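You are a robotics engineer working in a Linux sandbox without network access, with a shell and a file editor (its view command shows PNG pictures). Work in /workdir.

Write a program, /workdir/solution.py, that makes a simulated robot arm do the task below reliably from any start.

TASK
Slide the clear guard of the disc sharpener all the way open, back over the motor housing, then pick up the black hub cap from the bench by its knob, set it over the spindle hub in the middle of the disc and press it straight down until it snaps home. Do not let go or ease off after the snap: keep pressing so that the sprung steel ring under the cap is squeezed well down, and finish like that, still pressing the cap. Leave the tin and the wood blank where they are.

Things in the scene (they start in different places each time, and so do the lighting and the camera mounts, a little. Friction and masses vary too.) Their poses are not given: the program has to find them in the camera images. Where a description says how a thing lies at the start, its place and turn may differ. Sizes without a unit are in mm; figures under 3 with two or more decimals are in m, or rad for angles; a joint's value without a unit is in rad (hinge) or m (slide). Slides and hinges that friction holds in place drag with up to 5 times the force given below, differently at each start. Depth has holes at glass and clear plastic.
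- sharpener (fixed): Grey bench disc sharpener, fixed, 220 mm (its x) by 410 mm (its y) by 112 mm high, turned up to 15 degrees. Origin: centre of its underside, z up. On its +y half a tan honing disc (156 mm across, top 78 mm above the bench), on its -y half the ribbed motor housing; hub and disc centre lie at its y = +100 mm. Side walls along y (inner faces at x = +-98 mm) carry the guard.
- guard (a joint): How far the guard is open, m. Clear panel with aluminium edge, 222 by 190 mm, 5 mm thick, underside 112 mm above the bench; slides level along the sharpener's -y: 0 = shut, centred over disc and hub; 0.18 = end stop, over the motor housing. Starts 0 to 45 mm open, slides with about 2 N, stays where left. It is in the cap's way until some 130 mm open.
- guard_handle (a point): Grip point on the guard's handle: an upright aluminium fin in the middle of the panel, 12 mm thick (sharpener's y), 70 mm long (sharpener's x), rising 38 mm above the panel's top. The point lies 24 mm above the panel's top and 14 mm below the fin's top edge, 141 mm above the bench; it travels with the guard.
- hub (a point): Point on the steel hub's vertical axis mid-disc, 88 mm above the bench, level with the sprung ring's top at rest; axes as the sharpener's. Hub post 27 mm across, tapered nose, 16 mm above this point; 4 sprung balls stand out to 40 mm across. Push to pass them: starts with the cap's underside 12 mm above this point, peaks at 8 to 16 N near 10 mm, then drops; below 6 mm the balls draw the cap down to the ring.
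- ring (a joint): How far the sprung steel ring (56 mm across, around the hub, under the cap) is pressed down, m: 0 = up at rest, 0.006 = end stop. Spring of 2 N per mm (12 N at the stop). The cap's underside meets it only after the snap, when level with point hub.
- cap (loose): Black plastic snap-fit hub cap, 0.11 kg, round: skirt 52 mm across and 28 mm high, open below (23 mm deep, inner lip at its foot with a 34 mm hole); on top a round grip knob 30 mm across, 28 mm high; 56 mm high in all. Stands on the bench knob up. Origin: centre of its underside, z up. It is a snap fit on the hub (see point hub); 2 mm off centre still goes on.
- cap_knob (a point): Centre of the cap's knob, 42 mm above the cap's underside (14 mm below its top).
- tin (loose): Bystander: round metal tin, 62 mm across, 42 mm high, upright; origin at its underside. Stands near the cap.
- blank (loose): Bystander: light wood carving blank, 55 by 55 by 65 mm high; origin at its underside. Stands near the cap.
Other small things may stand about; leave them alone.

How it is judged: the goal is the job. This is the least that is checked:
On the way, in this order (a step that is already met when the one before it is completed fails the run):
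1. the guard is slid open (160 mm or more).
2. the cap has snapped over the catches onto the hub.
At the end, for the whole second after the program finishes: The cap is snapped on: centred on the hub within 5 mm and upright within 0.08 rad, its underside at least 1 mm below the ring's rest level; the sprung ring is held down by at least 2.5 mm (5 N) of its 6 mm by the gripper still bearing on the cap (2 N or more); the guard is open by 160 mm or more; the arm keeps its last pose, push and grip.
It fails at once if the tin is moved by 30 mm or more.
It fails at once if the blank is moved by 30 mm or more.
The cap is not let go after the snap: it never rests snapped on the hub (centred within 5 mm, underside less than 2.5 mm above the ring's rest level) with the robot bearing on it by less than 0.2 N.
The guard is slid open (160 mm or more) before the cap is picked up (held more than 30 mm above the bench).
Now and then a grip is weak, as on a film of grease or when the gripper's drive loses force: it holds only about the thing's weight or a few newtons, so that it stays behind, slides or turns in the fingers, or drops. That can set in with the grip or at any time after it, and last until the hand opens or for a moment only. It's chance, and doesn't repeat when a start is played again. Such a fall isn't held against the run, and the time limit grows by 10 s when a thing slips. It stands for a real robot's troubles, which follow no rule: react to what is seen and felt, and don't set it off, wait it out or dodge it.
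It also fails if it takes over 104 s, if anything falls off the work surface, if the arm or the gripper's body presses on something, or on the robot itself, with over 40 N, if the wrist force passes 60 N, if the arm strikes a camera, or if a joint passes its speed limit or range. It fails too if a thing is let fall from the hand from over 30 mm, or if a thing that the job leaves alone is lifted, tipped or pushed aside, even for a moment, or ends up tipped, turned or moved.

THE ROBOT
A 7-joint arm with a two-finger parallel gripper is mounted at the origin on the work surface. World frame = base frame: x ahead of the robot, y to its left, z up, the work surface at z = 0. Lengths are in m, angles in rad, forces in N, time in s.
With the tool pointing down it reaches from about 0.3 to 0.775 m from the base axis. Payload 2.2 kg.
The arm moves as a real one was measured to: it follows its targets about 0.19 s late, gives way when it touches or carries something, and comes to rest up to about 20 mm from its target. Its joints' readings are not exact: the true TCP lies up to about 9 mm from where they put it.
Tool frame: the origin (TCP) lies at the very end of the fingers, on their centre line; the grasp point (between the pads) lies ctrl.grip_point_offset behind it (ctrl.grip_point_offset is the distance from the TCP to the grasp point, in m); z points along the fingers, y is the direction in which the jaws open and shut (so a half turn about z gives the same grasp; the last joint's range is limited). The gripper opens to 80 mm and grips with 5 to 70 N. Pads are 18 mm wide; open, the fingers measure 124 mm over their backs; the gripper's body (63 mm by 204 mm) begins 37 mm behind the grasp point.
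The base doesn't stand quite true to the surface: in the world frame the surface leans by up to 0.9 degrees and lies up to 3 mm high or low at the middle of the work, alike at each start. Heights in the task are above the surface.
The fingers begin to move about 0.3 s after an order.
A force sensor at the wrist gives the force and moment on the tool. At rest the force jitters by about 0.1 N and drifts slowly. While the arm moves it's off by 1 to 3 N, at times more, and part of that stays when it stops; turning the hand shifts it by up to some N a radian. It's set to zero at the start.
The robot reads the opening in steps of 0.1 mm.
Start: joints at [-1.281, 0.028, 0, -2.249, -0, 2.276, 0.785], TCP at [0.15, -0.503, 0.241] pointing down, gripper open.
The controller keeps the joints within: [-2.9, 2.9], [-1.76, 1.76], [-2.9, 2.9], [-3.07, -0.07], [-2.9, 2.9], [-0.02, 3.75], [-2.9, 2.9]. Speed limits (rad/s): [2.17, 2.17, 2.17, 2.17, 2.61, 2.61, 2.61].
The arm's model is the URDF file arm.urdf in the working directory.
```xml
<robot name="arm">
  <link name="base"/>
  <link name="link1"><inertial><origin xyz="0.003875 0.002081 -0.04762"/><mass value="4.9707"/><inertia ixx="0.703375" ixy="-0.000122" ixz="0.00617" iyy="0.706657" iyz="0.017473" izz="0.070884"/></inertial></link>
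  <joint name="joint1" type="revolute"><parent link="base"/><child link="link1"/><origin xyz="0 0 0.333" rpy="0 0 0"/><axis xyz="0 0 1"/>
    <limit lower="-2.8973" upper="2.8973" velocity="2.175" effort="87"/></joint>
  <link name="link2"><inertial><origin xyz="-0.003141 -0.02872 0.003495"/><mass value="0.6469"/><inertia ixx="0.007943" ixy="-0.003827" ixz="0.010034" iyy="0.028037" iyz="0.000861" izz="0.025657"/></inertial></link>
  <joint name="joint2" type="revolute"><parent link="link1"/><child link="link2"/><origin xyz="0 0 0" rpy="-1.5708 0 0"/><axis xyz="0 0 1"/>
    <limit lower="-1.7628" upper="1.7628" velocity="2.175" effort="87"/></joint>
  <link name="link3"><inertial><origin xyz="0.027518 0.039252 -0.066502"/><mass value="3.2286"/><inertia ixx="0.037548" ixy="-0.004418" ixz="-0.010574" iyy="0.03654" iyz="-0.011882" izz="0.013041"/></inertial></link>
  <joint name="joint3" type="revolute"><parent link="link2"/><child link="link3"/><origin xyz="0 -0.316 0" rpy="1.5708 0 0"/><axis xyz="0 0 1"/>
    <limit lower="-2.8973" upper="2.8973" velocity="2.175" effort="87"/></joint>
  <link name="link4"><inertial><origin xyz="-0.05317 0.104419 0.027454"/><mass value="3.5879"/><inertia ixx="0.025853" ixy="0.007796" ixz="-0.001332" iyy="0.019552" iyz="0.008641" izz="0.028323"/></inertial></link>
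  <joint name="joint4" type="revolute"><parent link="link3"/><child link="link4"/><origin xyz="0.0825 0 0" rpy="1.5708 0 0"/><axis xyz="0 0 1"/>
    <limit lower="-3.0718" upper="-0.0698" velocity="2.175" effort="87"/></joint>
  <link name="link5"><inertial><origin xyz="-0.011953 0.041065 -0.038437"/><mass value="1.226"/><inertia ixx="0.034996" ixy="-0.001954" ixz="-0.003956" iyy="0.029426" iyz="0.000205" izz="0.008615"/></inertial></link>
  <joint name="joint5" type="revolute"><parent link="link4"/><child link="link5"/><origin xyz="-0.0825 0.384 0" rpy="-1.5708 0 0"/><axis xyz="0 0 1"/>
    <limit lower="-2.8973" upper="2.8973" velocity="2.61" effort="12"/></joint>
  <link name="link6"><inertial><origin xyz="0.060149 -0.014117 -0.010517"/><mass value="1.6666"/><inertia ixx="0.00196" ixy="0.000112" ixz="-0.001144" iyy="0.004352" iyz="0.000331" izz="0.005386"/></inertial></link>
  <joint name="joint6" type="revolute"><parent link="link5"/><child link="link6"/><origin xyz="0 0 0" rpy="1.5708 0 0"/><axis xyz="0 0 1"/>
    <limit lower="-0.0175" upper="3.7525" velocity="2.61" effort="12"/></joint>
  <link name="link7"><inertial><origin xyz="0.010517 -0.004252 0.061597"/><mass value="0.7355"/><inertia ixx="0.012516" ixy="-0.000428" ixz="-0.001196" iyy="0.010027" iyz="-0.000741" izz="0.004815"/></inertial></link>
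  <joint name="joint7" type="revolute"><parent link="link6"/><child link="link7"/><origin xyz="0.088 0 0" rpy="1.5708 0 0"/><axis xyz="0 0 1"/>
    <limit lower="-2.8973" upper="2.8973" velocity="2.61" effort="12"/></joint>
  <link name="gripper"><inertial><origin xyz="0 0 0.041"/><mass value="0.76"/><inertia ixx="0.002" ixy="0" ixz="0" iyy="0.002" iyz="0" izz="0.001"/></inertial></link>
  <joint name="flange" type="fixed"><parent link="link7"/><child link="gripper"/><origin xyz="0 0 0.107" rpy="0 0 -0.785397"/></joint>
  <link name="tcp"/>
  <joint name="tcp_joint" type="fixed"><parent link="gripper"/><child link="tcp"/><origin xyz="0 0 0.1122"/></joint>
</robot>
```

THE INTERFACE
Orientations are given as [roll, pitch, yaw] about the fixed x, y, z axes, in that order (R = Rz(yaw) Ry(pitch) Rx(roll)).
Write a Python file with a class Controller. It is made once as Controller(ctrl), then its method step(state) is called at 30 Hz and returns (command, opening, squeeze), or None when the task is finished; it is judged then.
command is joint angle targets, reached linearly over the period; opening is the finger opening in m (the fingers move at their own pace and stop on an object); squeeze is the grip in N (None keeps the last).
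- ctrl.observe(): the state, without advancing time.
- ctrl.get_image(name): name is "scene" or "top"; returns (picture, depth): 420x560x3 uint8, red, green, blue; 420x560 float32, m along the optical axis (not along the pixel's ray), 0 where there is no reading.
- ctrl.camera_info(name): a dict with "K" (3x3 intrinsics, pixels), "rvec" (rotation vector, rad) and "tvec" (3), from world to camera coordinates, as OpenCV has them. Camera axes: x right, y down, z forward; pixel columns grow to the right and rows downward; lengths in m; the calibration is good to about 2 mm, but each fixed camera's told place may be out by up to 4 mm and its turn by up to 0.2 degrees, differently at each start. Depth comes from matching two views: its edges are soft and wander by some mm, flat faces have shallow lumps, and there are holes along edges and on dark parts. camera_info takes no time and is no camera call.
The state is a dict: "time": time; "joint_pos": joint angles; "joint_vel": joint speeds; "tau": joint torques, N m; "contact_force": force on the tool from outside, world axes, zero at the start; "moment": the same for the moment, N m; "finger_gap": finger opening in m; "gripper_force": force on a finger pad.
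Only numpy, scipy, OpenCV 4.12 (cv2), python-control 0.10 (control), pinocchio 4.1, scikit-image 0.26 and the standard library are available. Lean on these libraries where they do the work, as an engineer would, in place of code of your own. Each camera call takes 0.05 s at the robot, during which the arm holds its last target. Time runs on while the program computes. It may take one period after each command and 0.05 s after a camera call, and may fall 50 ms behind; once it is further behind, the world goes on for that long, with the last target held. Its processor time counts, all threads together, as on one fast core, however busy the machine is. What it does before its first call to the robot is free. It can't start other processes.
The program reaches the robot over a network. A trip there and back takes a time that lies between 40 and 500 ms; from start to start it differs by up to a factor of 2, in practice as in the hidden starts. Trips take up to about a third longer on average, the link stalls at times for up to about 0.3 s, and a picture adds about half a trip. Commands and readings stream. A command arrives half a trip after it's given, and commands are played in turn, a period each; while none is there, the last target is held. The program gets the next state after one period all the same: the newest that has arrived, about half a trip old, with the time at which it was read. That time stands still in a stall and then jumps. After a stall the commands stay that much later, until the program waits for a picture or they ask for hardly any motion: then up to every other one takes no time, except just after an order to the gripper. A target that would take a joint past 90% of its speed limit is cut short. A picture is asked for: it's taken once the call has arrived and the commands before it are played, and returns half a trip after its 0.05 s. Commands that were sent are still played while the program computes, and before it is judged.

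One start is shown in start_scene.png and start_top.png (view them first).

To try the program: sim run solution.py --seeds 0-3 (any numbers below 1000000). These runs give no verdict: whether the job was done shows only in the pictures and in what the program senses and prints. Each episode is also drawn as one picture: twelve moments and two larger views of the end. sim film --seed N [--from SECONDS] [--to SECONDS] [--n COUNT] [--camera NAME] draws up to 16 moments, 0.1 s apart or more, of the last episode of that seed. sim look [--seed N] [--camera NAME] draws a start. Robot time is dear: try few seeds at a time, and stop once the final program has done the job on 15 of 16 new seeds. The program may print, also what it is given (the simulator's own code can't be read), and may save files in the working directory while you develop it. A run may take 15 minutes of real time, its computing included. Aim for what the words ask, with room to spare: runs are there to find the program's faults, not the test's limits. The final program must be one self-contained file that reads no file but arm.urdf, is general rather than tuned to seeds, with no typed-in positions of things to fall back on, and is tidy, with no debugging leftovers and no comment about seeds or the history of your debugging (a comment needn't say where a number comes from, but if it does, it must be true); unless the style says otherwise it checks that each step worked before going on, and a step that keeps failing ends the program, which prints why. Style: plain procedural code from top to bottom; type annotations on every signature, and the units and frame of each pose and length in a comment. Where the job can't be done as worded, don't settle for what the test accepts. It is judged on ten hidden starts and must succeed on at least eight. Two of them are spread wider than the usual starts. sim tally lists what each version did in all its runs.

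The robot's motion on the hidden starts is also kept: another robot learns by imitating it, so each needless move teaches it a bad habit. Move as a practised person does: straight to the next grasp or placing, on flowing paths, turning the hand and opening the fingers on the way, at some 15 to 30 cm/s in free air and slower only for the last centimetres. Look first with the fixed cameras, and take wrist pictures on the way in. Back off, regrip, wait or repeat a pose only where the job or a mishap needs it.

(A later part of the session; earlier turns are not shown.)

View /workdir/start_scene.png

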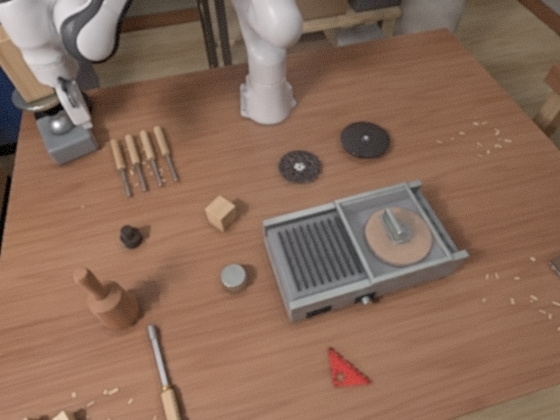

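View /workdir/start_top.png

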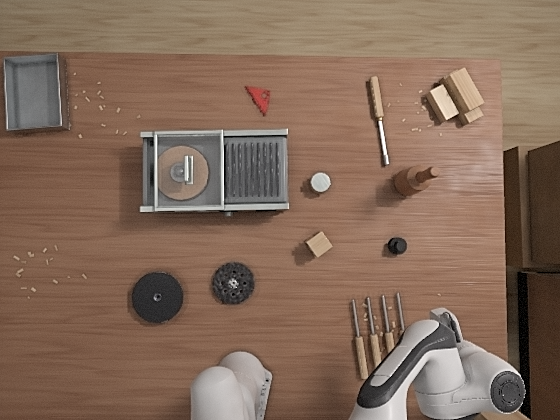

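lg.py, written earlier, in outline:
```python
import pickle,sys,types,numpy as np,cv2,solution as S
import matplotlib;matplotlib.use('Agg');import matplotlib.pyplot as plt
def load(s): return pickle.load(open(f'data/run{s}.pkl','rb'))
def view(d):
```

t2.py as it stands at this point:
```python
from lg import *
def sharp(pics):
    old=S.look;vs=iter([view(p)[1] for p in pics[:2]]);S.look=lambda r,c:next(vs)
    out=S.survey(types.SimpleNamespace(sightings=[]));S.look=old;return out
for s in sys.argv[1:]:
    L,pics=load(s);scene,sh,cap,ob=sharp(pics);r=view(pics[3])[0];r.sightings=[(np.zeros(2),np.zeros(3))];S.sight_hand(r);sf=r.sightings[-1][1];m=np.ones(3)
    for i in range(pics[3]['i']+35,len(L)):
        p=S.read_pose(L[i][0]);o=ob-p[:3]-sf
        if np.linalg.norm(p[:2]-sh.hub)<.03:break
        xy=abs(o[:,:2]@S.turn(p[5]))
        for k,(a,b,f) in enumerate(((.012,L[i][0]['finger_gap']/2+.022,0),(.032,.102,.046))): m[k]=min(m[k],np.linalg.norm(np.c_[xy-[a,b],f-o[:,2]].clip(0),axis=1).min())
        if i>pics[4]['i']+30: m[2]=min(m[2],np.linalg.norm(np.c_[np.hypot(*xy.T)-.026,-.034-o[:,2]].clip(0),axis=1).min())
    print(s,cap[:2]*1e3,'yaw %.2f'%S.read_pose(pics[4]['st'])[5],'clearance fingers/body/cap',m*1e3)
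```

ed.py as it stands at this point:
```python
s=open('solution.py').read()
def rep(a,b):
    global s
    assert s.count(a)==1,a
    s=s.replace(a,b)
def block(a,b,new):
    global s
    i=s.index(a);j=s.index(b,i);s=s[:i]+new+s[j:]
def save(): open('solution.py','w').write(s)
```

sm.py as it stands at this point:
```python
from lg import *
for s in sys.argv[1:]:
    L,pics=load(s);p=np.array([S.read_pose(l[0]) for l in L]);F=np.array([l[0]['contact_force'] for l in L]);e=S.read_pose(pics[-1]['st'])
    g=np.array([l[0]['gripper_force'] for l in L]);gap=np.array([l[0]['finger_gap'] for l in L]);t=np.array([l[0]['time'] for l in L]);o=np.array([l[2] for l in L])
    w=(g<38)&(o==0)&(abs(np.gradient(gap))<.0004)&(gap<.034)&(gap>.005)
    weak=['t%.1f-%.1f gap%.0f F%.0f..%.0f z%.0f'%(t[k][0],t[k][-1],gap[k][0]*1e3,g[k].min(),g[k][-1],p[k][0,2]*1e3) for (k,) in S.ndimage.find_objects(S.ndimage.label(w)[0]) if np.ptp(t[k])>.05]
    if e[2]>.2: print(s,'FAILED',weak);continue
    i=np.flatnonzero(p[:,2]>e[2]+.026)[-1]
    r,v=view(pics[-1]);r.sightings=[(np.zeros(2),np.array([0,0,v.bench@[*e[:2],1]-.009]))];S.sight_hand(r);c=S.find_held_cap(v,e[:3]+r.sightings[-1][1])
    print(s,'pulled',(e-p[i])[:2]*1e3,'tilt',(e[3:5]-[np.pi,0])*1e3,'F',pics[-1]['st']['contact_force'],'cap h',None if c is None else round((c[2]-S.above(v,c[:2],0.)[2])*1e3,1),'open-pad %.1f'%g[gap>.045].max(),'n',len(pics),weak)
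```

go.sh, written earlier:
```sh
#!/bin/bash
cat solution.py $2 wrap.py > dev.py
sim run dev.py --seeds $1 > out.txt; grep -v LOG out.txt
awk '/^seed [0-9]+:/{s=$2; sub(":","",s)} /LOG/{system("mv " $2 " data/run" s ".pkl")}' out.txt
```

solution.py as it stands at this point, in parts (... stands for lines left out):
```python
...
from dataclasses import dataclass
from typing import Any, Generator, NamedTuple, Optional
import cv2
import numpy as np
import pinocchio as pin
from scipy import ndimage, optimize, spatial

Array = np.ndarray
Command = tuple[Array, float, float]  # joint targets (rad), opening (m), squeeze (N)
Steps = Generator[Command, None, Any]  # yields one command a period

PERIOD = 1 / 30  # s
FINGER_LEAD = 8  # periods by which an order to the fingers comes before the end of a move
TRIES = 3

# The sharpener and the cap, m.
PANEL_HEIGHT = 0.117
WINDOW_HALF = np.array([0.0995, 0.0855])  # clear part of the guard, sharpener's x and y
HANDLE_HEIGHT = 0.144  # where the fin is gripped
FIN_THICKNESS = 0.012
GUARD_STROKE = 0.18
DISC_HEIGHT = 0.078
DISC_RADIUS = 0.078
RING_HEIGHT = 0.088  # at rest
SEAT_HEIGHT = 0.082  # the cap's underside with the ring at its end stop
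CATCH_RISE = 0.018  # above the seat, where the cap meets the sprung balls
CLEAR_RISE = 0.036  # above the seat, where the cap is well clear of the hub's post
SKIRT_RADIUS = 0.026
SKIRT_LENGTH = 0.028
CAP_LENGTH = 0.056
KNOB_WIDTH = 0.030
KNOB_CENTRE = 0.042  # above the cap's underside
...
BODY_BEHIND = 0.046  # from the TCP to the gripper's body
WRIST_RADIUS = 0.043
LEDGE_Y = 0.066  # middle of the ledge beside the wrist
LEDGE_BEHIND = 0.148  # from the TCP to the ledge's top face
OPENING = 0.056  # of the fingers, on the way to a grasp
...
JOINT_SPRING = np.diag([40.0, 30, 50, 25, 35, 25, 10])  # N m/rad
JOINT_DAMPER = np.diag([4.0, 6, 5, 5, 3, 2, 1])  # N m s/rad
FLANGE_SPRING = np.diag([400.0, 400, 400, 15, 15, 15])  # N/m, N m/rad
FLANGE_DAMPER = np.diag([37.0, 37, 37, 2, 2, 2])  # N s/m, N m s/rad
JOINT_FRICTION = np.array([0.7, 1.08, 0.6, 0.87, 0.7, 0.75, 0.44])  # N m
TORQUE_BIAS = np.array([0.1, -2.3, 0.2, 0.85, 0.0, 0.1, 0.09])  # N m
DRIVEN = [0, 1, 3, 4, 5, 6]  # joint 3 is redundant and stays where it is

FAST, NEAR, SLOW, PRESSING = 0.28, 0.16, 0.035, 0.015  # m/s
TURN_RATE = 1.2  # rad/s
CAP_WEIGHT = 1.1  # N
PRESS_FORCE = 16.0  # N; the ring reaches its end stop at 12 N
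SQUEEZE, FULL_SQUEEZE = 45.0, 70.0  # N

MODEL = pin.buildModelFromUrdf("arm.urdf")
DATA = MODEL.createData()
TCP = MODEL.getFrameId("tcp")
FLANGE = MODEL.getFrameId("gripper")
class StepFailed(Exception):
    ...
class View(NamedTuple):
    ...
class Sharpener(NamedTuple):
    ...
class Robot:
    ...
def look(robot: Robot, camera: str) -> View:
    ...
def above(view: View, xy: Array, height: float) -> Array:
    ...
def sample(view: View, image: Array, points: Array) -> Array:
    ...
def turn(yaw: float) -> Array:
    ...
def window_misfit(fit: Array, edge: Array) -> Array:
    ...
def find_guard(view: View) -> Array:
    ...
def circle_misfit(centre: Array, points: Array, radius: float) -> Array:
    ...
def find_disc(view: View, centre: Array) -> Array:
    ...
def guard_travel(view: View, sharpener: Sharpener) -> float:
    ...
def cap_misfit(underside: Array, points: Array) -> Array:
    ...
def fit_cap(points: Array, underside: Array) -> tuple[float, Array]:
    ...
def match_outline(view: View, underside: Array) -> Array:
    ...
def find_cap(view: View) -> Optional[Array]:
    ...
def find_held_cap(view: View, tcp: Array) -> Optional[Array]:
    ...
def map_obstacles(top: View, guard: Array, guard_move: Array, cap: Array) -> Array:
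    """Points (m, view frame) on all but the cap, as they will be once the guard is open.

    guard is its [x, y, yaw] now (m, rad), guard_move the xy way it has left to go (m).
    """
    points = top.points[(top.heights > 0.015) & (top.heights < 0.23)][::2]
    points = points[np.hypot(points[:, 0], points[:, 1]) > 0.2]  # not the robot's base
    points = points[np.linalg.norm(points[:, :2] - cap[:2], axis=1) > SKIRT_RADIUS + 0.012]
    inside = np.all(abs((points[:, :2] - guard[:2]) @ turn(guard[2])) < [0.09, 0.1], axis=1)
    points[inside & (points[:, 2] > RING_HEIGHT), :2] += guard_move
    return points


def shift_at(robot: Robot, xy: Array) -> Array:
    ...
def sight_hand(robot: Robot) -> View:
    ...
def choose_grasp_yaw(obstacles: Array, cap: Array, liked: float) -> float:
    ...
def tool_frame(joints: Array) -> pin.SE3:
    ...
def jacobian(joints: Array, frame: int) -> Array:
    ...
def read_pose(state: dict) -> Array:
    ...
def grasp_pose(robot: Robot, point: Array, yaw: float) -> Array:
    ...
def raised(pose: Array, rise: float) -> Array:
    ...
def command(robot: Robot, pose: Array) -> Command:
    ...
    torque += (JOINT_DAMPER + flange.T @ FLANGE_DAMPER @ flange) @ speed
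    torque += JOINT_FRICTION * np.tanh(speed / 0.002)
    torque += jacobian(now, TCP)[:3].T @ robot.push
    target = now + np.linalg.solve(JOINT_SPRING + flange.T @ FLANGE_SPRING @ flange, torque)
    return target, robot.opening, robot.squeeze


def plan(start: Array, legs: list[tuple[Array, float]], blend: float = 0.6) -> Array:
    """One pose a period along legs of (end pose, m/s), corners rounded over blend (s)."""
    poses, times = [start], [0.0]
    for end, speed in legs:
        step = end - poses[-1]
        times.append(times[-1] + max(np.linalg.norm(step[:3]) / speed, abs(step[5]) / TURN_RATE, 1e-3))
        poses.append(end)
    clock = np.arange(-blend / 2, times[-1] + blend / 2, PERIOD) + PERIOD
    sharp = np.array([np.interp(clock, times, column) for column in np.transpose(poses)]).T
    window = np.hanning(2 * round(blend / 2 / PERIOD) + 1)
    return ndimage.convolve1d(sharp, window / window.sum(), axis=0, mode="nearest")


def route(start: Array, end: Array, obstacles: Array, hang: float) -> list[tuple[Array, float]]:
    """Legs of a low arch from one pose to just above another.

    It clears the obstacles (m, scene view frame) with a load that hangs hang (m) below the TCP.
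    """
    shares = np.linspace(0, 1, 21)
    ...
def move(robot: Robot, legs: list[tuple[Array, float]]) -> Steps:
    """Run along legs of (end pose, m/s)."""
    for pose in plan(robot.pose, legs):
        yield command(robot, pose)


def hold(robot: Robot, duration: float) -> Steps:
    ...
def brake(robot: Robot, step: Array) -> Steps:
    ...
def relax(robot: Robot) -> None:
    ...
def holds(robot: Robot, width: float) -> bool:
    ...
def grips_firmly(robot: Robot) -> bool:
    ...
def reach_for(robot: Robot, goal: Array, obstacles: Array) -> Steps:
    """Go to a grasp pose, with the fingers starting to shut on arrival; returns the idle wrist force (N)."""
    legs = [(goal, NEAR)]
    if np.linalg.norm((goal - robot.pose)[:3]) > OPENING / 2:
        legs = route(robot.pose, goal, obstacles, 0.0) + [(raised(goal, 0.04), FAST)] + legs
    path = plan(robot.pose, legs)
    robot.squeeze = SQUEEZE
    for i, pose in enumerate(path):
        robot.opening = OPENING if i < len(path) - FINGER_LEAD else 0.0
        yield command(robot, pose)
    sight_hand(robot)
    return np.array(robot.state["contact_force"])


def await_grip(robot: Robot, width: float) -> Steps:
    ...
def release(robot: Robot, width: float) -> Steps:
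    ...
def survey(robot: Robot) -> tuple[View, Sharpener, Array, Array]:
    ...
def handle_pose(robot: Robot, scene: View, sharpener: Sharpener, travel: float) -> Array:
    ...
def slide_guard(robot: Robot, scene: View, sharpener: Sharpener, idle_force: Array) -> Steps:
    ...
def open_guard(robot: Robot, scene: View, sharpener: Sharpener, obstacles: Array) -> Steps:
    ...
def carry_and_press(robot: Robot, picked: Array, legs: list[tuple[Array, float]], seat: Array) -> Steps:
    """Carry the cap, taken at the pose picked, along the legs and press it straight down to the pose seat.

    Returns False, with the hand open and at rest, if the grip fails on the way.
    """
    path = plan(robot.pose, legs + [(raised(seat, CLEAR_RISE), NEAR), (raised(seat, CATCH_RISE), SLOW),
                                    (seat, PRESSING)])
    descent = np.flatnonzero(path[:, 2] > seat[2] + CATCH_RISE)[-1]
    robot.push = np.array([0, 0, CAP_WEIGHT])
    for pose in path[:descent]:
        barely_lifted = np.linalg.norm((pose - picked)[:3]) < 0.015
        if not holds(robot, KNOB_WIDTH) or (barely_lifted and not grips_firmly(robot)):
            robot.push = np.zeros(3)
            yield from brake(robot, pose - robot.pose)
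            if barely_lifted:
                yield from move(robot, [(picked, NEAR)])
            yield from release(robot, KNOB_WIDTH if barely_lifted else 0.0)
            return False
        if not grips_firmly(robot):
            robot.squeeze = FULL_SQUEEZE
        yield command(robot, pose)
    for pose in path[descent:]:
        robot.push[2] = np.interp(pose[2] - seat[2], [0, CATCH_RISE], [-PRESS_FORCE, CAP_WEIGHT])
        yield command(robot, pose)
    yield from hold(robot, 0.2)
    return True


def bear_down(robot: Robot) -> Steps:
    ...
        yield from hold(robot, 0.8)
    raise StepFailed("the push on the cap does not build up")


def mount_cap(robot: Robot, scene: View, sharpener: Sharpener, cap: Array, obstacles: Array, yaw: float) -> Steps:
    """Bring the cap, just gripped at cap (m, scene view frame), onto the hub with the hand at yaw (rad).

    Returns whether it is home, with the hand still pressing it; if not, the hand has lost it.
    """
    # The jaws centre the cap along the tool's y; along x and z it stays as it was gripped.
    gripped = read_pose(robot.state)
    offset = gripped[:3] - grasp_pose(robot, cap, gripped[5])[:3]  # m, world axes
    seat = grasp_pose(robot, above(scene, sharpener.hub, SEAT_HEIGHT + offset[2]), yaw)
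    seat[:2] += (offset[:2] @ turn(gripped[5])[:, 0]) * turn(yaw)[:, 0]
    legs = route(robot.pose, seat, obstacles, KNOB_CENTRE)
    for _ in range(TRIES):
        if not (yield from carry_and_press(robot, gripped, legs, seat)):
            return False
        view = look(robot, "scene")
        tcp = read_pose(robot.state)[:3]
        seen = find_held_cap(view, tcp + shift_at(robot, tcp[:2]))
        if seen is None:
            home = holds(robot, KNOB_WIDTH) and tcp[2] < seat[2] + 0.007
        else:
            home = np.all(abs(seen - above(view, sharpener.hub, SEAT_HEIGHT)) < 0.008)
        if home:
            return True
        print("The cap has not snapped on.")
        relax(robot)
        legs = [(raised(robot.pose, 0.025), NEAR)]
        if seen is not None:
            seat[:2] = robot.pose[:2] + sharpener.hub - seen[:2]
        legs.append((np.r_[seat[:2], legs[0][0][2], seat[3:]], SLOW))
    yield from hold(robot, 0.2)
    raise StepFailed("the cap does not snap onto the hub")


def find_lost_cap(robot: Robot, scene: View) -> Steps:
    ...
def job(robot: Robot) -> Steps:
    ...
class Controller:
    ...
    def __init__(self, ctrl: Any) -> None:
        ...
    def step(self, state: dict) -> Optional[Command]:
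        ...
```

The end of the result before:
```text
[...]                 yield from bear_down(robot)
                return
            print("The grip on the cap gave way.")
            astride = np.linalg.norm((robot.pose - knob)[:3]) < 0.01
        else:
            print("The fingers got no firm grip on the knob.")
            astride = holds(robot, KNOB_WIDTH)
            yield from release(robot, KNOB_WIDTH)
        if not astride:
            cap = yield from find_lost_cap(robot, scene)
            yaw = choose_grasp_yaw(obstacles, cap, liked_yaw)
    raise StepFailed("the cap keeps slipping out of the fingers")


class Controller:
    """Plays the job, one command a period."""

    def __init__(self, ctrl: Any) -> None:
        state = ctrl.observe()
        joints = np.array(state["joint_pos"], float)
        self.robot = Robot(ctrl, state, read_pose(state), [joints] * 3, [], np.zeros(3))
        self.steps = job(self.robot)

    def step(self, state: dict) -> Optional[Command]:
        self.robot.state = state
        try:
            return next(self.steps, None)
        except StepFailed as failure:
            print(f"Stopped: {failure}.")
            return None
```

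```bash
cd /workdir; cat > t3.py <<'E'
from lg import *
ss=sys.argv[1:];sys.argv=sys.argv[:1]
from t2 import sharp
rows=[]
for s in ss:
    L,pics=load(s);scene,sh,cap,ob=sharp(pics);G=[(np.zeros(2),np.zeros(3))]
    for d in pics[1:5]:
        r=view(d)[0];r.sightings=G;S.sight_hand(r)
    if len(G)<5: print(s,'missing sighting',[g[0] for g in G]);continue
    p=S.read_pose(pics[4]['st']);e=(p[:2]+G[4][1][:2]-cap[:2])@S.turn(p[5])
    touch=[l[0]['finger_gap'] for l in L[pics[4]['i']:] if l[0]['gripper_force']>.2][0]
    rows.append(np.r_[int(s)/1e3,cap[:2],(G[1][1]-G[3][1])[:2],(G[2][1]-G[3][1])[:2],(G[4][1]-G[3][1])[:2],e,(touch-.0295)/2]*1e3)
print('seed cap | start-g | hub-g | cap-g | err tool xy | touch');R=np.array(rows);print(R[np.argsort(R[:,2])]);print(R.mean(0),R.std(0))
L,pics=load(28);scene,sh,cap,ob=sharp(pics);o=ob[np.linalg.norm(ob[:,:2]-cap[:2],axis=1)<.15];print(len(o));print((o[o[:,2]>.04]*1e3)[:30])
E
python3 t3.py $(seq 3 31)
```

```text
seed cap | start-g | hub-g | cap-g | err tool xy | touch
[[  26.   441.  -517.5    2.5   -0.8    0.6   -1.9    1.5   -0.3    1.1    1.3    7.8]
 [   4.   496.1 -440.4    3.5    1.    -0.3   -2.8    1.2    1.5    0.2    2.7    5. ]
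 [  24.   536.9 -434.7    2.9    1.6   -0.2   -2.     1.5   -0.6    0.7    1.8   -0.1]
 [   8.   367.7 -434.3    1.3    2.6    1.1   -1.4    0.2    0.4    2.8    0.2   -0.1]
 [  31.   338.9 -422.7    2.6   -1.2   -0.9   -2.7   -0.    -0.9    1.5   -0.8   -0.1]
 [  28.   346.5 -422.    -1.6   -3.5   -1.    -2.3   -1.7   -3.2   -0.9   -2.5   -0.1]
 [   6.   444.2 -411.5    1.6   -0.9   -1.6   -3.     0.4    0.4    1.1    1.7   -0.1]
 [  18.   572.9 -409.7   -0.1    0.1    0.3   -3.2   -0.8   -0.2   -0.9    0.9    3.8]
 [   5.   486.3 -404.8    4.6    0.9   -0.5   -4.4    2.2    1.4    1.4    3.7   -0.1]
 [  21.   508.5 -391.3    3.     4.1    0.3   -3.1    1.4    4.2   -0.9    5.3   -0.1]
 [  19.   544.5 -388.5    3.6   -1.3    1.3   -3.3    0.4   -0.2   -0.8    1.6   -0.1]
 [  11.   394.4 -374.8    3.4   -3.     0.4   -1.5    0.9   -1.5    1.3   -1.2    0. ]
 [  22.   549.1 -360.4    0.1   -1.4   -0.4   -3.2   -1.7   -1.3   -0.9   -0.4   -0.1]
 [   7.   615.3 -353.4    2.    -2.     0.3   -3.7   -0.6   -1.1   -0.6   -0.1   -0.1]
 [  29.   497.9 -346.4    1.    -1.4    0.9   -1.6   -0.8   -0.7   -0.    -0.6   -0.1]
 [  16.   529.6 -341.2    1.8   -0.6   -0.8   -3.6    0.1    0.7    1.2    1.1    5.4]
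 [  10.   539.2 -339.3    1.9   -1.7    0.6   -2.7   -0.1   -1.6    1.    -0.5   -0.1]
 [  30.   528.4 -324.4    2.4   -0.9    0.7   -2.8    0.3   -0.9    0.9    0.1    2.5]
 [  27.   447.4 -314.7    2.1   -1.3   -0.1   -3.3   -0.4    0.3    0.5    1.    -0.1]
 [  15.   533.3 -292.2    2.     0.8    0.6   -2.9   -0.3   -1.7    0.8   -0.7    5.4]
 [  17.   590.7 -245.1    1.1   -2.6   -2.    -3.5   -1.1   -0.2   -0.3    0.2   -0.1]
 [  20.   511.8 -241.6    0.7   -1.6    0.5   -2.8   -0.7   -2.     0.4   -1.9   -0.1]
 [  23.   551.8 -231.2    0.8   -1.3   -0.2   -4.5   -1.1   -2.7    1.3   -1.1   -0.1]
 [  12.   630.3 -228.5    3.5   -0.6    1.8   -2.9    0.3   -1.6    0.7   -0.5   -0.1]
 [  25.   612.3 -221.7    1.3    1.3    0.7   -3.4   -0.8   -0.3   -0.6   -0.2    0.4]
 [   3.   506.8 -220.5    3.9   -0.4    0.4   -1.1    0.8   -0.     1.3    1.4   -0.1]
 [  14.   689.  -195.4    2.1   -1.9    0.3   -2.1    0.2   -1.2    0.5   -0.3   -0.1]
 [  13.   461.5 -194.4   -0.1   -1.8   -0.3   -1.7   -1.3   -3.2    1.5   -2.8   -0.1]
 [   9.   443.4 -163.4    0.8   -2.1    0.    -2.7   -0.9   -1.7    0.9   -1.4   -0.1]]
[  17.   507.4 -333.3    1.9   -0.7    0.1   -2.8   -0.    -0.6    0.5    0.3    1. ] [ 8.4 82.2 91.1  1.4  1.7  0.8  0.8  1.   1.5  0.9  1.7  2.2]
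5
[[ 231.6 -512.9  156.6]
 [ 227.4 -505.5  147.8]
 [ 239.  -486.1  217.4]
 [ 230.  -489.2  179.6]]
```

```bash
cd /workdir; python3 - <<'E'
from ed import *
rep('''    points = top.points[(top.heights > 0.015) & (top.heights < 0.23)][::2]
''','''    arm = ndimage.maximum_filter(top.heights > 0.25, 9)  # with the stray readings along its edges
    points = top.points[(top.heights > 0.015) & (top.heights < 0.23) & ~arm][::2]
''')
rep('"""Points (m, view frame) on all but the cap, as','"""Points (m, view frame) on all but the cap and the robot, as')
block('''        legs = [(raised(robot.pose, 0.025)''','''    yield from hold(robot, 0.2)
    raise''','''        if seen is not None:
            seat[:2] = robot.pose[:2] + sharpener.hub - seen[:2]
        lifted = raised(robot.pose, 0.025)
        legs = [(lifted, NEAR), (raised(seat, lifted[2] - seat[2]), SLOW)]
''')
rep("def plan(start: Array, legs: list[tuple[Array, float]], blend: float = 0.6) -> Array:\n    \"\"\"One pose a period along legs of (end pose, m/s), corners rounded over blend (s).","def plan(start: Array, legs: Legs) -> Array:\n    \"\"\"One pose a period from the start pose along the legs, with corners and speed changes rounded.")
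rep("np.arange(-blend / 2, times[-1] + blend / 2","np.arange(-BLEND / 2, times[-1] + BLEND / 2")
rep("round(blend / 2","round(BLEND / 2")
rep("TURN_RATE = 1.2  # rad/s\n","TURN_RATE = 1.2  # rad/s\nBLEND = 0.6  # s over which a corner or a change of speed is spread\n")
import ed
ed.s=ed.s.replace("list[tuple[Array, float]]","Legs")
rep("Steps = Generator","Legs = list[tuple[Array, float]]  # straight stretches: end pose, speed (m/s)\nSteps = Generator")
rep("Run along legs of (end pose, m/s).","Run along the legs.")
rep('''Returns whether it is home, with the hand still pressing it; if not, the hand has lost it.''','''Returns whether it is home, with the hand still pressing it; if not, the hand is open and empty.''')
rep("    return np.array(robot.state[\"contact_force\"])","    return np.array(robot.state[\"contact_force\"])  # world axes")
save()
E
cat > inj_weak.py <<'E'

_C=Controller
class Controller(_C):
    def __init__(s,c):
        super().__init__(c); s.n=0; s.m=0; print('INJECTED guard slip and weak pad reading')
    def step(s,st):
        if s.n or s.robot.push[2]==CAP_WEIGHT: s.n+=1
        if 6<=s.n<9: st=dict(st,gripper_force=10.)
        r=super().step(st)
        if r is None: return r
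        if s.m or abs(s.robot.push[1])>.5: s.m+=1
        if 0<s.m<25: return r[0],.08,r[2]
        return r
E
./go.sh 32-33 inj_weak.py; python3 sm.py 32 33; python3 lg.py 32 33; python3 -m pyflakes solution.py; awk 'length>120' solution.py; sed -n 1,115p solution.py
```

View /workdir/pics/p.png

```text
seed 32: ran (25.12 s, 0.2 s of it while the program computed)
  peaks (forces smoothed over 0.04 s; joint_speed as a share of its limit): {'wrist_N': 29.44, 'joint_speed': 0.54}
  printed:
    INJECTED guard slip and weak pad reading
    The guard is 159 mm open.
    The guard is 180 mm open.
    The grip on the cap gave way.
    The cap is snapped on and held down with 16 N.
seed 33: ran (23.83 s, 0.12 s of it while the program computed)
  peaks (forces smoothed over 0.04 s; joint_speed as a share of its limit): {'wrist_N': 31.53, 'joint_speed': 0.34}
  printed:
    INJECTED guard slip and weak pad reading
    The guard is 177 mm open.
    The grip on the cap gave way.
    The grip on the cap gave way.
    The cap is snapped on and held down with 17 N.
seed 32 drawn, picture: /workdir/pics/film_47_32.png
seed 33 drawn, picture: /workdir/pics/film_47_33.png
2 run
32 pulled [ 3.6 -3.4] tilt [ 0.8 -4.2] F [ 1.5 -1.  16. ] cap h 81.2 open-pad 3.8 n 9 ['t14.9-14.9 gap29 F10..10 z38']
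33 pulled [0.1 1.1] tilt [ 0.7 -2.6] F [-2.8 -1.3 16.6] cap h 81.8 open-pad 4.3 n 8 ['t11.3-11.3 gap29 F10..10 z37', 't11.8-11.9 gap29 F7..7 z47', 't14.2-15.1 gap29 F3..3 z38']
"""Open the sharpener's guard, fetch the hub cap, snap it on and keep pressing.

Units are m, rad, N and s throughout. Frames:
  world   the robot's base frame, as the joint readings give it;
  view    the world frame as one camera's calibration gives it (some mm off);
  tool    origin at the TCP, z along the fingers, y along the jaws' travel.
A "height" is measured up from the bench. A "pose" is the TCP's
[x, y, z, roll, pitch, yaw] in the world frame (m, rad).
"""
from dataclasses import dataclass
from typing import Any, Generator, NamedTuple, Optional

import cv2
import numpy as np
import pinocchio as pin
from scipy import ndimage, optimize, spatial

Array = np.ndarray
Command = tuple[Array, float, float]  # joint targets (rad), opening (m), squeeze (N)
Legs = list[tuple[Array, float]]  # straight stretches: end pose, speed (m/s)
Steps = Generator[Command, None, Any]  # yields one command a period

PERIOD = 1 / 30  # s
FINGER_LEAD = 8  # periods by which an order to the fingers comes before the end of a move
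TRIES = 3

# The sharpener and the cap, m.
PANEL_HEIGHT = 0.117
WINDOW_HALF = np.array([0.0995, 0.0855])  # clear part of the guard, sharpener's x and y
HANDLE_HEIGHT = 0.144  # where the fin is gripped
FIN_THICKNESS = 0.012
GUARD_STROKE = 0.18
DISC_HEIGHT = 0.078
DISC_RADIUS = 0.078
RING_HEIGHT = 0.088  # at rest
SEAT_HEIGHT = 0.082  # the cap's underside with the ring at its end stop
CATCH_RISE = 0.018  # above the seat, where the cap meets the sprung balls
CLEAR_RISE = 0.036  # above the seat, where the cap is well clear of the hub's post
SKIRT_RADIUS = 0.026
SKIRT_LENGTH = 0.028
CAP_LENGTH = 0.056
KNOB_WIDTH = 0.030
KNOB_CENTRE = 0.042  # above the cap's underside

# The hand, m, tool frame; wrist and ledge as the depth pictures show them.
BODY_BEHIND = 0.046  # from the TCP to the gripper's body
WRIST_RADIUS = 0.043
LEDGE_Y = 0.066  # middle of the ledge beside the wrist
LEDGE_BEHIND = 0.148  # from the TCP to the ledge's top face
OPENING = 0.056  # of the fingers, on the way to a grasp

# The arm's servo, identified from logged motion: a spring and damper at each joint,
# another pair at the flange, dry friction, and some weight that it leaves uncarried.
JOINT_SPRING = np.diag([40.0, 30, 50, 25, 35, 25, 10])  # N m/rad
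JOINT_DAMPER = np.diag([4.0, 6, 5, 5, 3, 2, 1])  # N m s/rad
FLANGE_SPRING = np.diag([400.0, 400, 400, 15, 15, 15])  # N/m, N m/rad
FLANGE_DAMPER = np.diag([37.0, 37, 37, 2, 2, 2])  # N s/m, N m s/rad
JOINT_FRICTION = np.array([0.7, 1.08, 0.6, 0.87, 0.7, 0.75, 0.44])  # N m
TORQUE_BIAS = np.array([0.1, -2.3, 0.2, 0.85, 0.0, 0.1, 0.09])  # N m
DRIVEN = [0, 1, 3, 4, 5, 6]  # joint 3 is redundant and stays where it is

FAST, NEAR, SLOW, PRESSING = 0.28, 0.16, 0.035, 0.015  # m/s
TURN_RATE = 1.2  # rad/s
BLEND = 0.6  # s over which a corner or a change of speed is spread
CAP_WEIGHT = 1.1  # N
PRESS_FORCE = 16.0  # N; the ring reaches its end stop at 12 N
SQUEEZE, FULL_SQUEEZE = 45.0, 70.0  # N

MODEL = pin.buildModelFromUrdf("arm.urdf")
DATA = MODEL.createData()
TCP = MODEL.getFrameId("tcp")
FLANGE = MODEL.getFrameId("gripper")


class StepFailed(Exception):
    """A step of the job could not be done."""


class View(NamedTuple):
    """One picture with its geometry; lengths in m, view frame."""
    rgb: Array
    holes: Array  # true where there is no depth
    projection: Array  # 3x3, from a ray to homogeneous pixels
    eye: Array  # camera centre
    points: Array  # per pixel, nan at holes
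    bench: Array  # the bench's z is bench @ [x, y, 1]
    heights: Array  # per pixel, nan at holes


class Sharpener(NamedTuple):
    """Where the sharpener stands, in the scene camera's view frame."""
    hub: Array  # xy, m
    yaw: float  # rad
    slide: Array  # xy unit vector along which the guard opens


@dataclass
class Robot:
    """The link to the robot and what was last asked of it."""
    ctrl: Any
    state: dict
    pose: Array  # wanted pose
    joints: list[Array]  # wanted joint angles of the last three periods, rad
    sightings: list[tuple[Array, Array]]  # (world xy, scene view frame minus world frame there), m
    push: Array  # force that the tool is to exert, N, world axes
    opening: float = OPENING  # m
    squeeze: float = SQUEEZE  # N


# ---------------------------------------------------------------- seeing

def look(robot: Robot, camera: str) -> View:
    """Take a picture and fit the bench's plane in it."""
    rgb, depth = robot.ctrl.get_image(camera)
    robot.state = robot.ctrl.observe()
```

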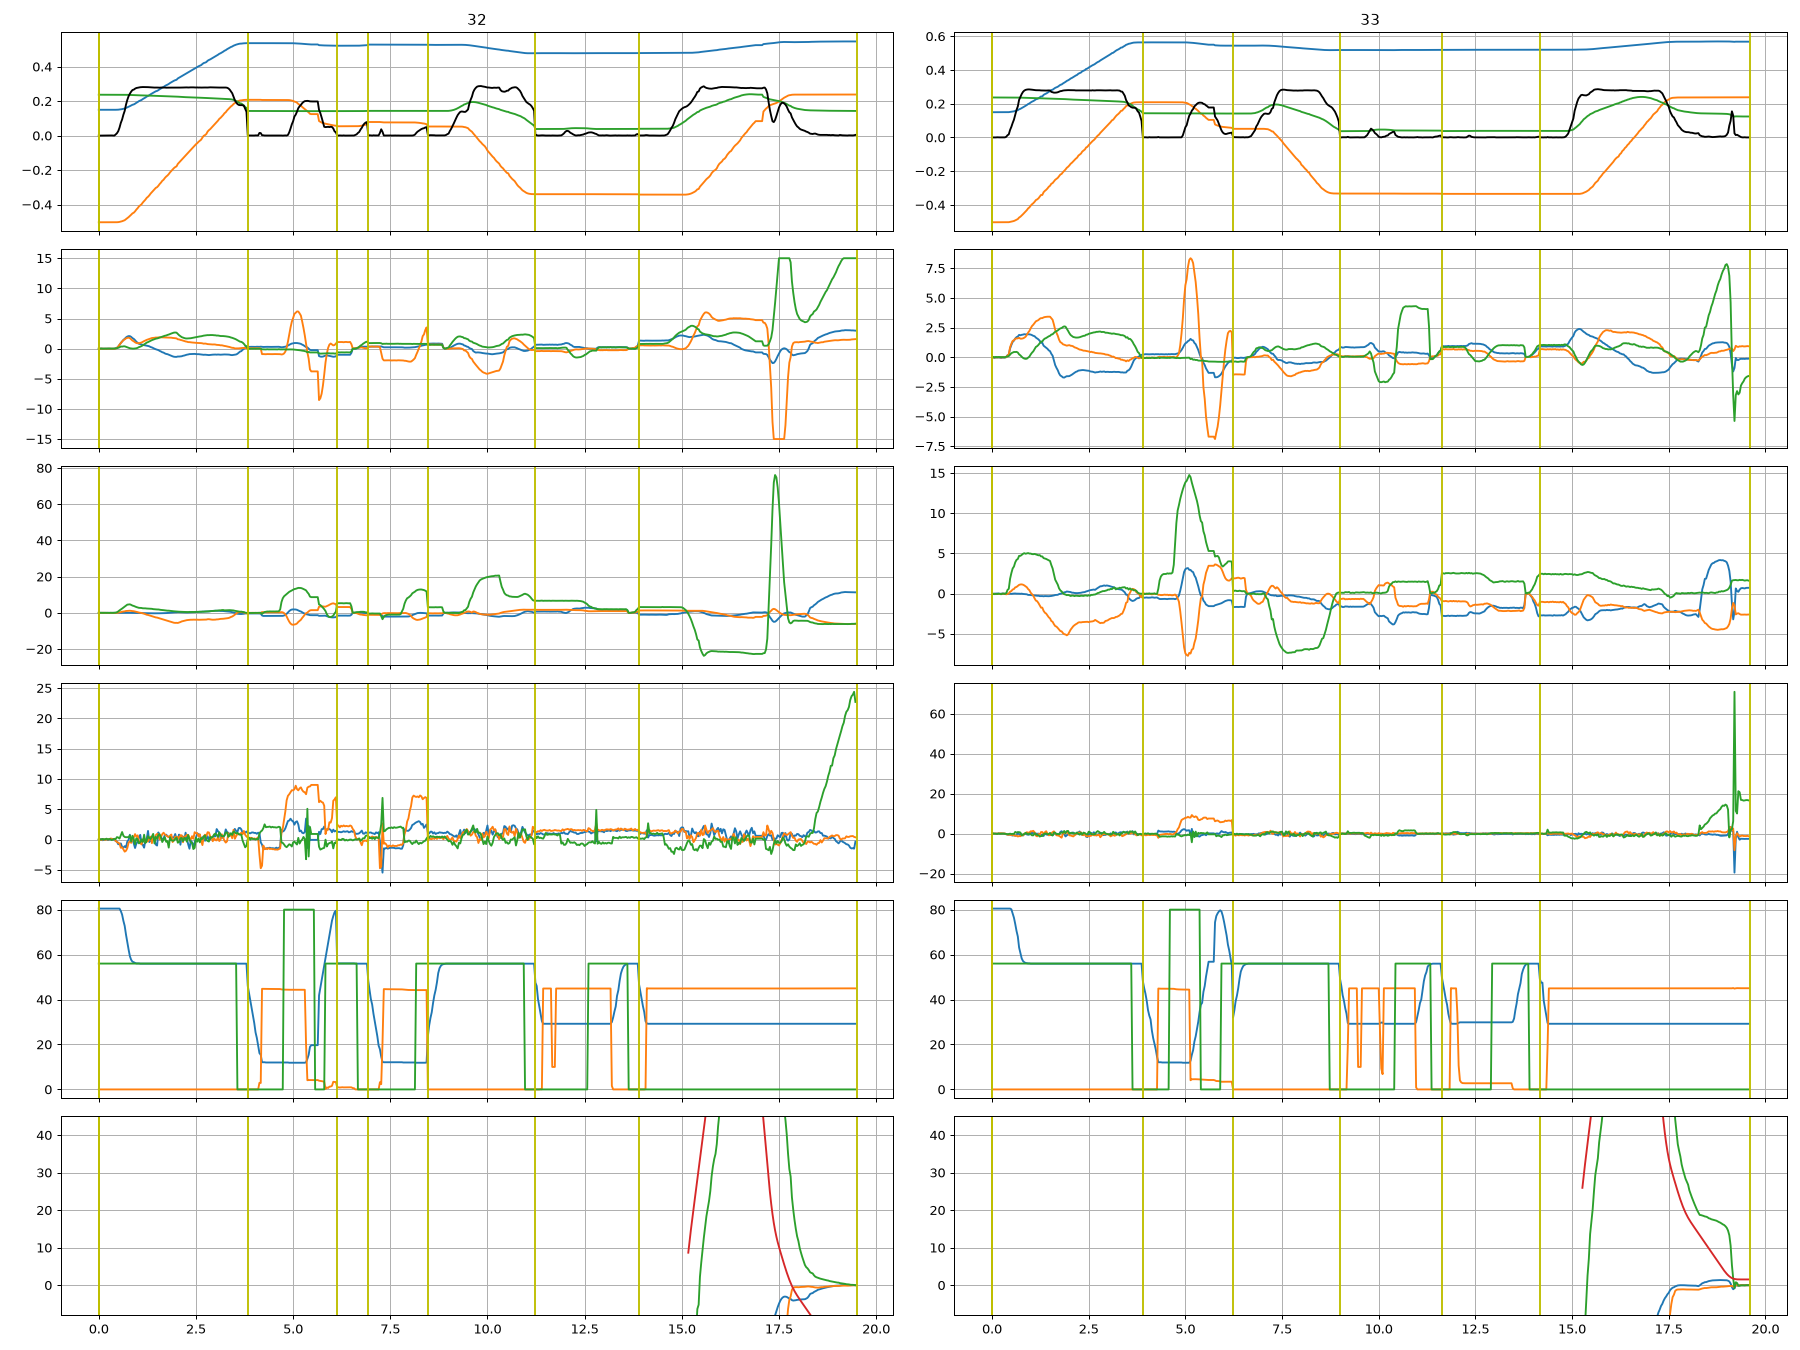

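```bash
cd /workdir; cat > t4.py <<'E'
from lg import *
ss=sys.argv[1:];sys.argv=sys.argv[:1]
from t2 import sharp
rows=[]
for s in ss:
    L,pics=load(s);scene,sh,cap,ob=sharp(pics);G=[(np.zeros(2),np.zeros(3))];r=None
    use=[d for d in pics[2:-1] if S.read_pose(d['st'])[2]<.06 or (abs(S.read_pose(d['st'])[2]-.14)<.01 and S.read_pose(d['st'])[1]>-.1)]
    for d in use:
        r=view(d)[0];r.sightings=G;S.sight_hand(r)
    p=np.array([S.read_pose(l[0]) for l in L]);e=S.read_pose(pics[-1]['st']);i=np.flatnonzero(p[:,2]>e[2]+.024)[-1];seat=S.read_pose({'joint_pos':L[-1][3]})
    T=S.turn(e[5]);sf=S.shift_at(r,sh.hub);nom=sh.hub-sf[:2];g=S.read_pose(use[-1]['st'])
    r2,v=view(pics[-1]);r2.sightings=list(G);S.sight_hand(r2)
    disc=S.find_disc(view(pics[3])[1],sh.hub)
    rows.append(np.r_[int(s)/1e3,(e-p[i])[:2]@T,(p[i]-seat)[:2]@T,((seat[:2]-nom)@T)[0],(e[:2]-nom)@T,(G[1][1]-G[2][1])[:2]@T,(r2.sightings[-1][1]-sf)[:2]@T,(disc-sh.hub)@T,g[5]/1e3]*1e3)
print('seed | pulled | track | ingrip | end-nominal | hub-guard shift | end shift-used | disc scene-hub | yaw   (tool axes)');R=np.array(rows);print(R);print(R.mean(0));print(R.std(0))
np.set_printoptions(precision=2);print(np.corrcoef(R.T)[1:3])
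E
python3 t4.py $(seq 3 10) 13 16 17 $(seq 20 33)
```

```text
seed | pulled | track | ingrip | end-nominal | hub-guard shift | end shift-used | disc scene-hub | yaw   (tool axes)
[[ 3.   0.8  0.7  0.4 -0.4 -0.6  0.7  0.3  1.1 -0.5  0.2  0.3  1.4  1.9 -2.1]
 [ 4.   1.7  0.6 -0.2 -0.5  0.1  1.6  0.1  2.  -2.  -0.1 -1.2  1.6  0.8 -0.5]
 [ 5.  -0.4  1.8  0.9 -1.1  1.4  1.9  0.7  3.3 -3.   0.5 -0.4  1.4  0.9 -0.5]
 [ 6.   0.9  0.5 -0.2 -0.   1.1  1.8  0.5  1.2 -3.2  0.7 -0.6  2.1  0.8 -0.5]
 [ 7.   0.4  2.3 -0.1 -0.7 -0.6 -0.3  1.7  3.2 -1.9  0.2  0.4  1.8  0.7 -0.5]
 [ 8.   0.3  1.3 -0.1 -0.5  2.8  3.   0.9  1.8 -0.1  0.9 -0.9  1.5  0.9 -0.3]
 [ 9.   2.3 -0.1 -0.5 -0.2  0.9  2.8 -0.3  2.  -1.8  0.3  0.5  1.9  1.   0.1]
 [10.   1.4  0.3 -0.3 -0.2  1.   2.1  0.   2.5 -1.3  0.4 -0.3  1.6  1.3 -0.5]
 [13.   1.5  0.6  0.2 -0.2  1.   2.7  0.4  1.2 -1.3 -0.7 -0.2  0.9  2.3 -0.5]
 [16.   0.4  0.3 -0.4 -0.3  0.9  0.9 -0.   2.1 -3.   0.7 -0.3  1.7  1.4 -0.5]
 [17.  -0.1 -0.6 -0.1 -0.3  0.9  0.7 -0.9  1.3 -3.8 -0.3 -0.3  1.4  0.9 -0.7]
 [20.   0.8  0.9 -0.4 -0.1  0.4  0.7  0.8  2.4 -1.5 -0.3 -0.6  1.3  1.2  0. ]
 [21.   1.9 -0.5 -0.2 -0.6 -0.9  0.7 -1.   2.6 -1.6 -0.4  0.1  2.2  1.2 -0.6]
 [22.   2.5  0.  -0.7 -0.1 -0.9  1.  -0.   1.9 -2.6 -0.2  0.   2.3  1.2 -0.1]
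 [23.  -0.   0.9 -0.8 -0.3  1.3  0.5  0.6  3.4 -2.9  0.1  1.2  1.2  1.6 -1.1]
 [24.   0.3  0.8 -0.3 -0.1  0.7  0.7  0.7  1.3 -1.6  0.4 -0.5  1.5  1.7 -0.7]
 [25.   0.4  0.6 -0.5 -0.  -0.6 -0.7  0.6  2.7 -2.1 -0.3 -1.1  1.5  1.4 -1.2]
 [26.   2.8  0.2 -0.4 -0.1  1.1  3.5  0.1  1.8 -0.9 -0.6 -0.1  1.9  0.6 -0.4]
 [27.   1.2 -0.9 -0.  -0.1  0.5  1.7 -1.   2.4 -2.3  0.4 -0.   1.6  0.4 -0.5]
 [28.   1.1  0.5  0.4 -0.6  1.2  2.6 -0.1  1.3 -2.2  0.2  0.5  0.9  1.5 -0.5]
 [29.   0.6  1.5 -0.4 -0.2  0.   0.2  1.2  1.8 -0.4  0.6 -0.9  0.8  2.4 -0.3]
 [30.   1.   1.8 -0.5 -0.3  0.9  1.4  1.5  2.5 -1.4  0.5 -0.4  2.2  1.4 -0.3]
 [31.   1.9 -0.4 -0.4 -0.   1.5  3.  -0.4  1.4 -2.5 -0.3  1.4  2.2  1.2  0.2]
 [32.   4.9  0.2 -1.3  0.2  1.4  4.9  0.5  0.3 -1.5  0.6 -1.2  1.9  0.8  1. ]
 [33.  -0.8  0.9  0.  -0.3 -0.4 -1.2  0.5  2.5 -2.4  0.2  0.8  1.8  1.  -1.2]]
[18.8  1.1  0.6 -0.2 -0.3  0.6  1.5  0.3  2.  -1.9  0.2 -0.2  1.6  1.2 -0.5]
[9.7 1.2 0.8 0.4 0.3 0.9 1.4 0.7 0.8 0.9 0.4 0.7 0.4 0.5 0.6]
[[ 0.19  1.   -0.4  -0.56  0.49  0.06  0.72 -0.25 -0.5   0.26 -0.17 -0.14  0.38 -0.2   0.66]
 [-0.22 -0.4   1.    0.19 -0.44  0.03 -0.27  0.94  0.37  0.3   0.34 -0.19 -0.26  0.24 -0.15]]
```

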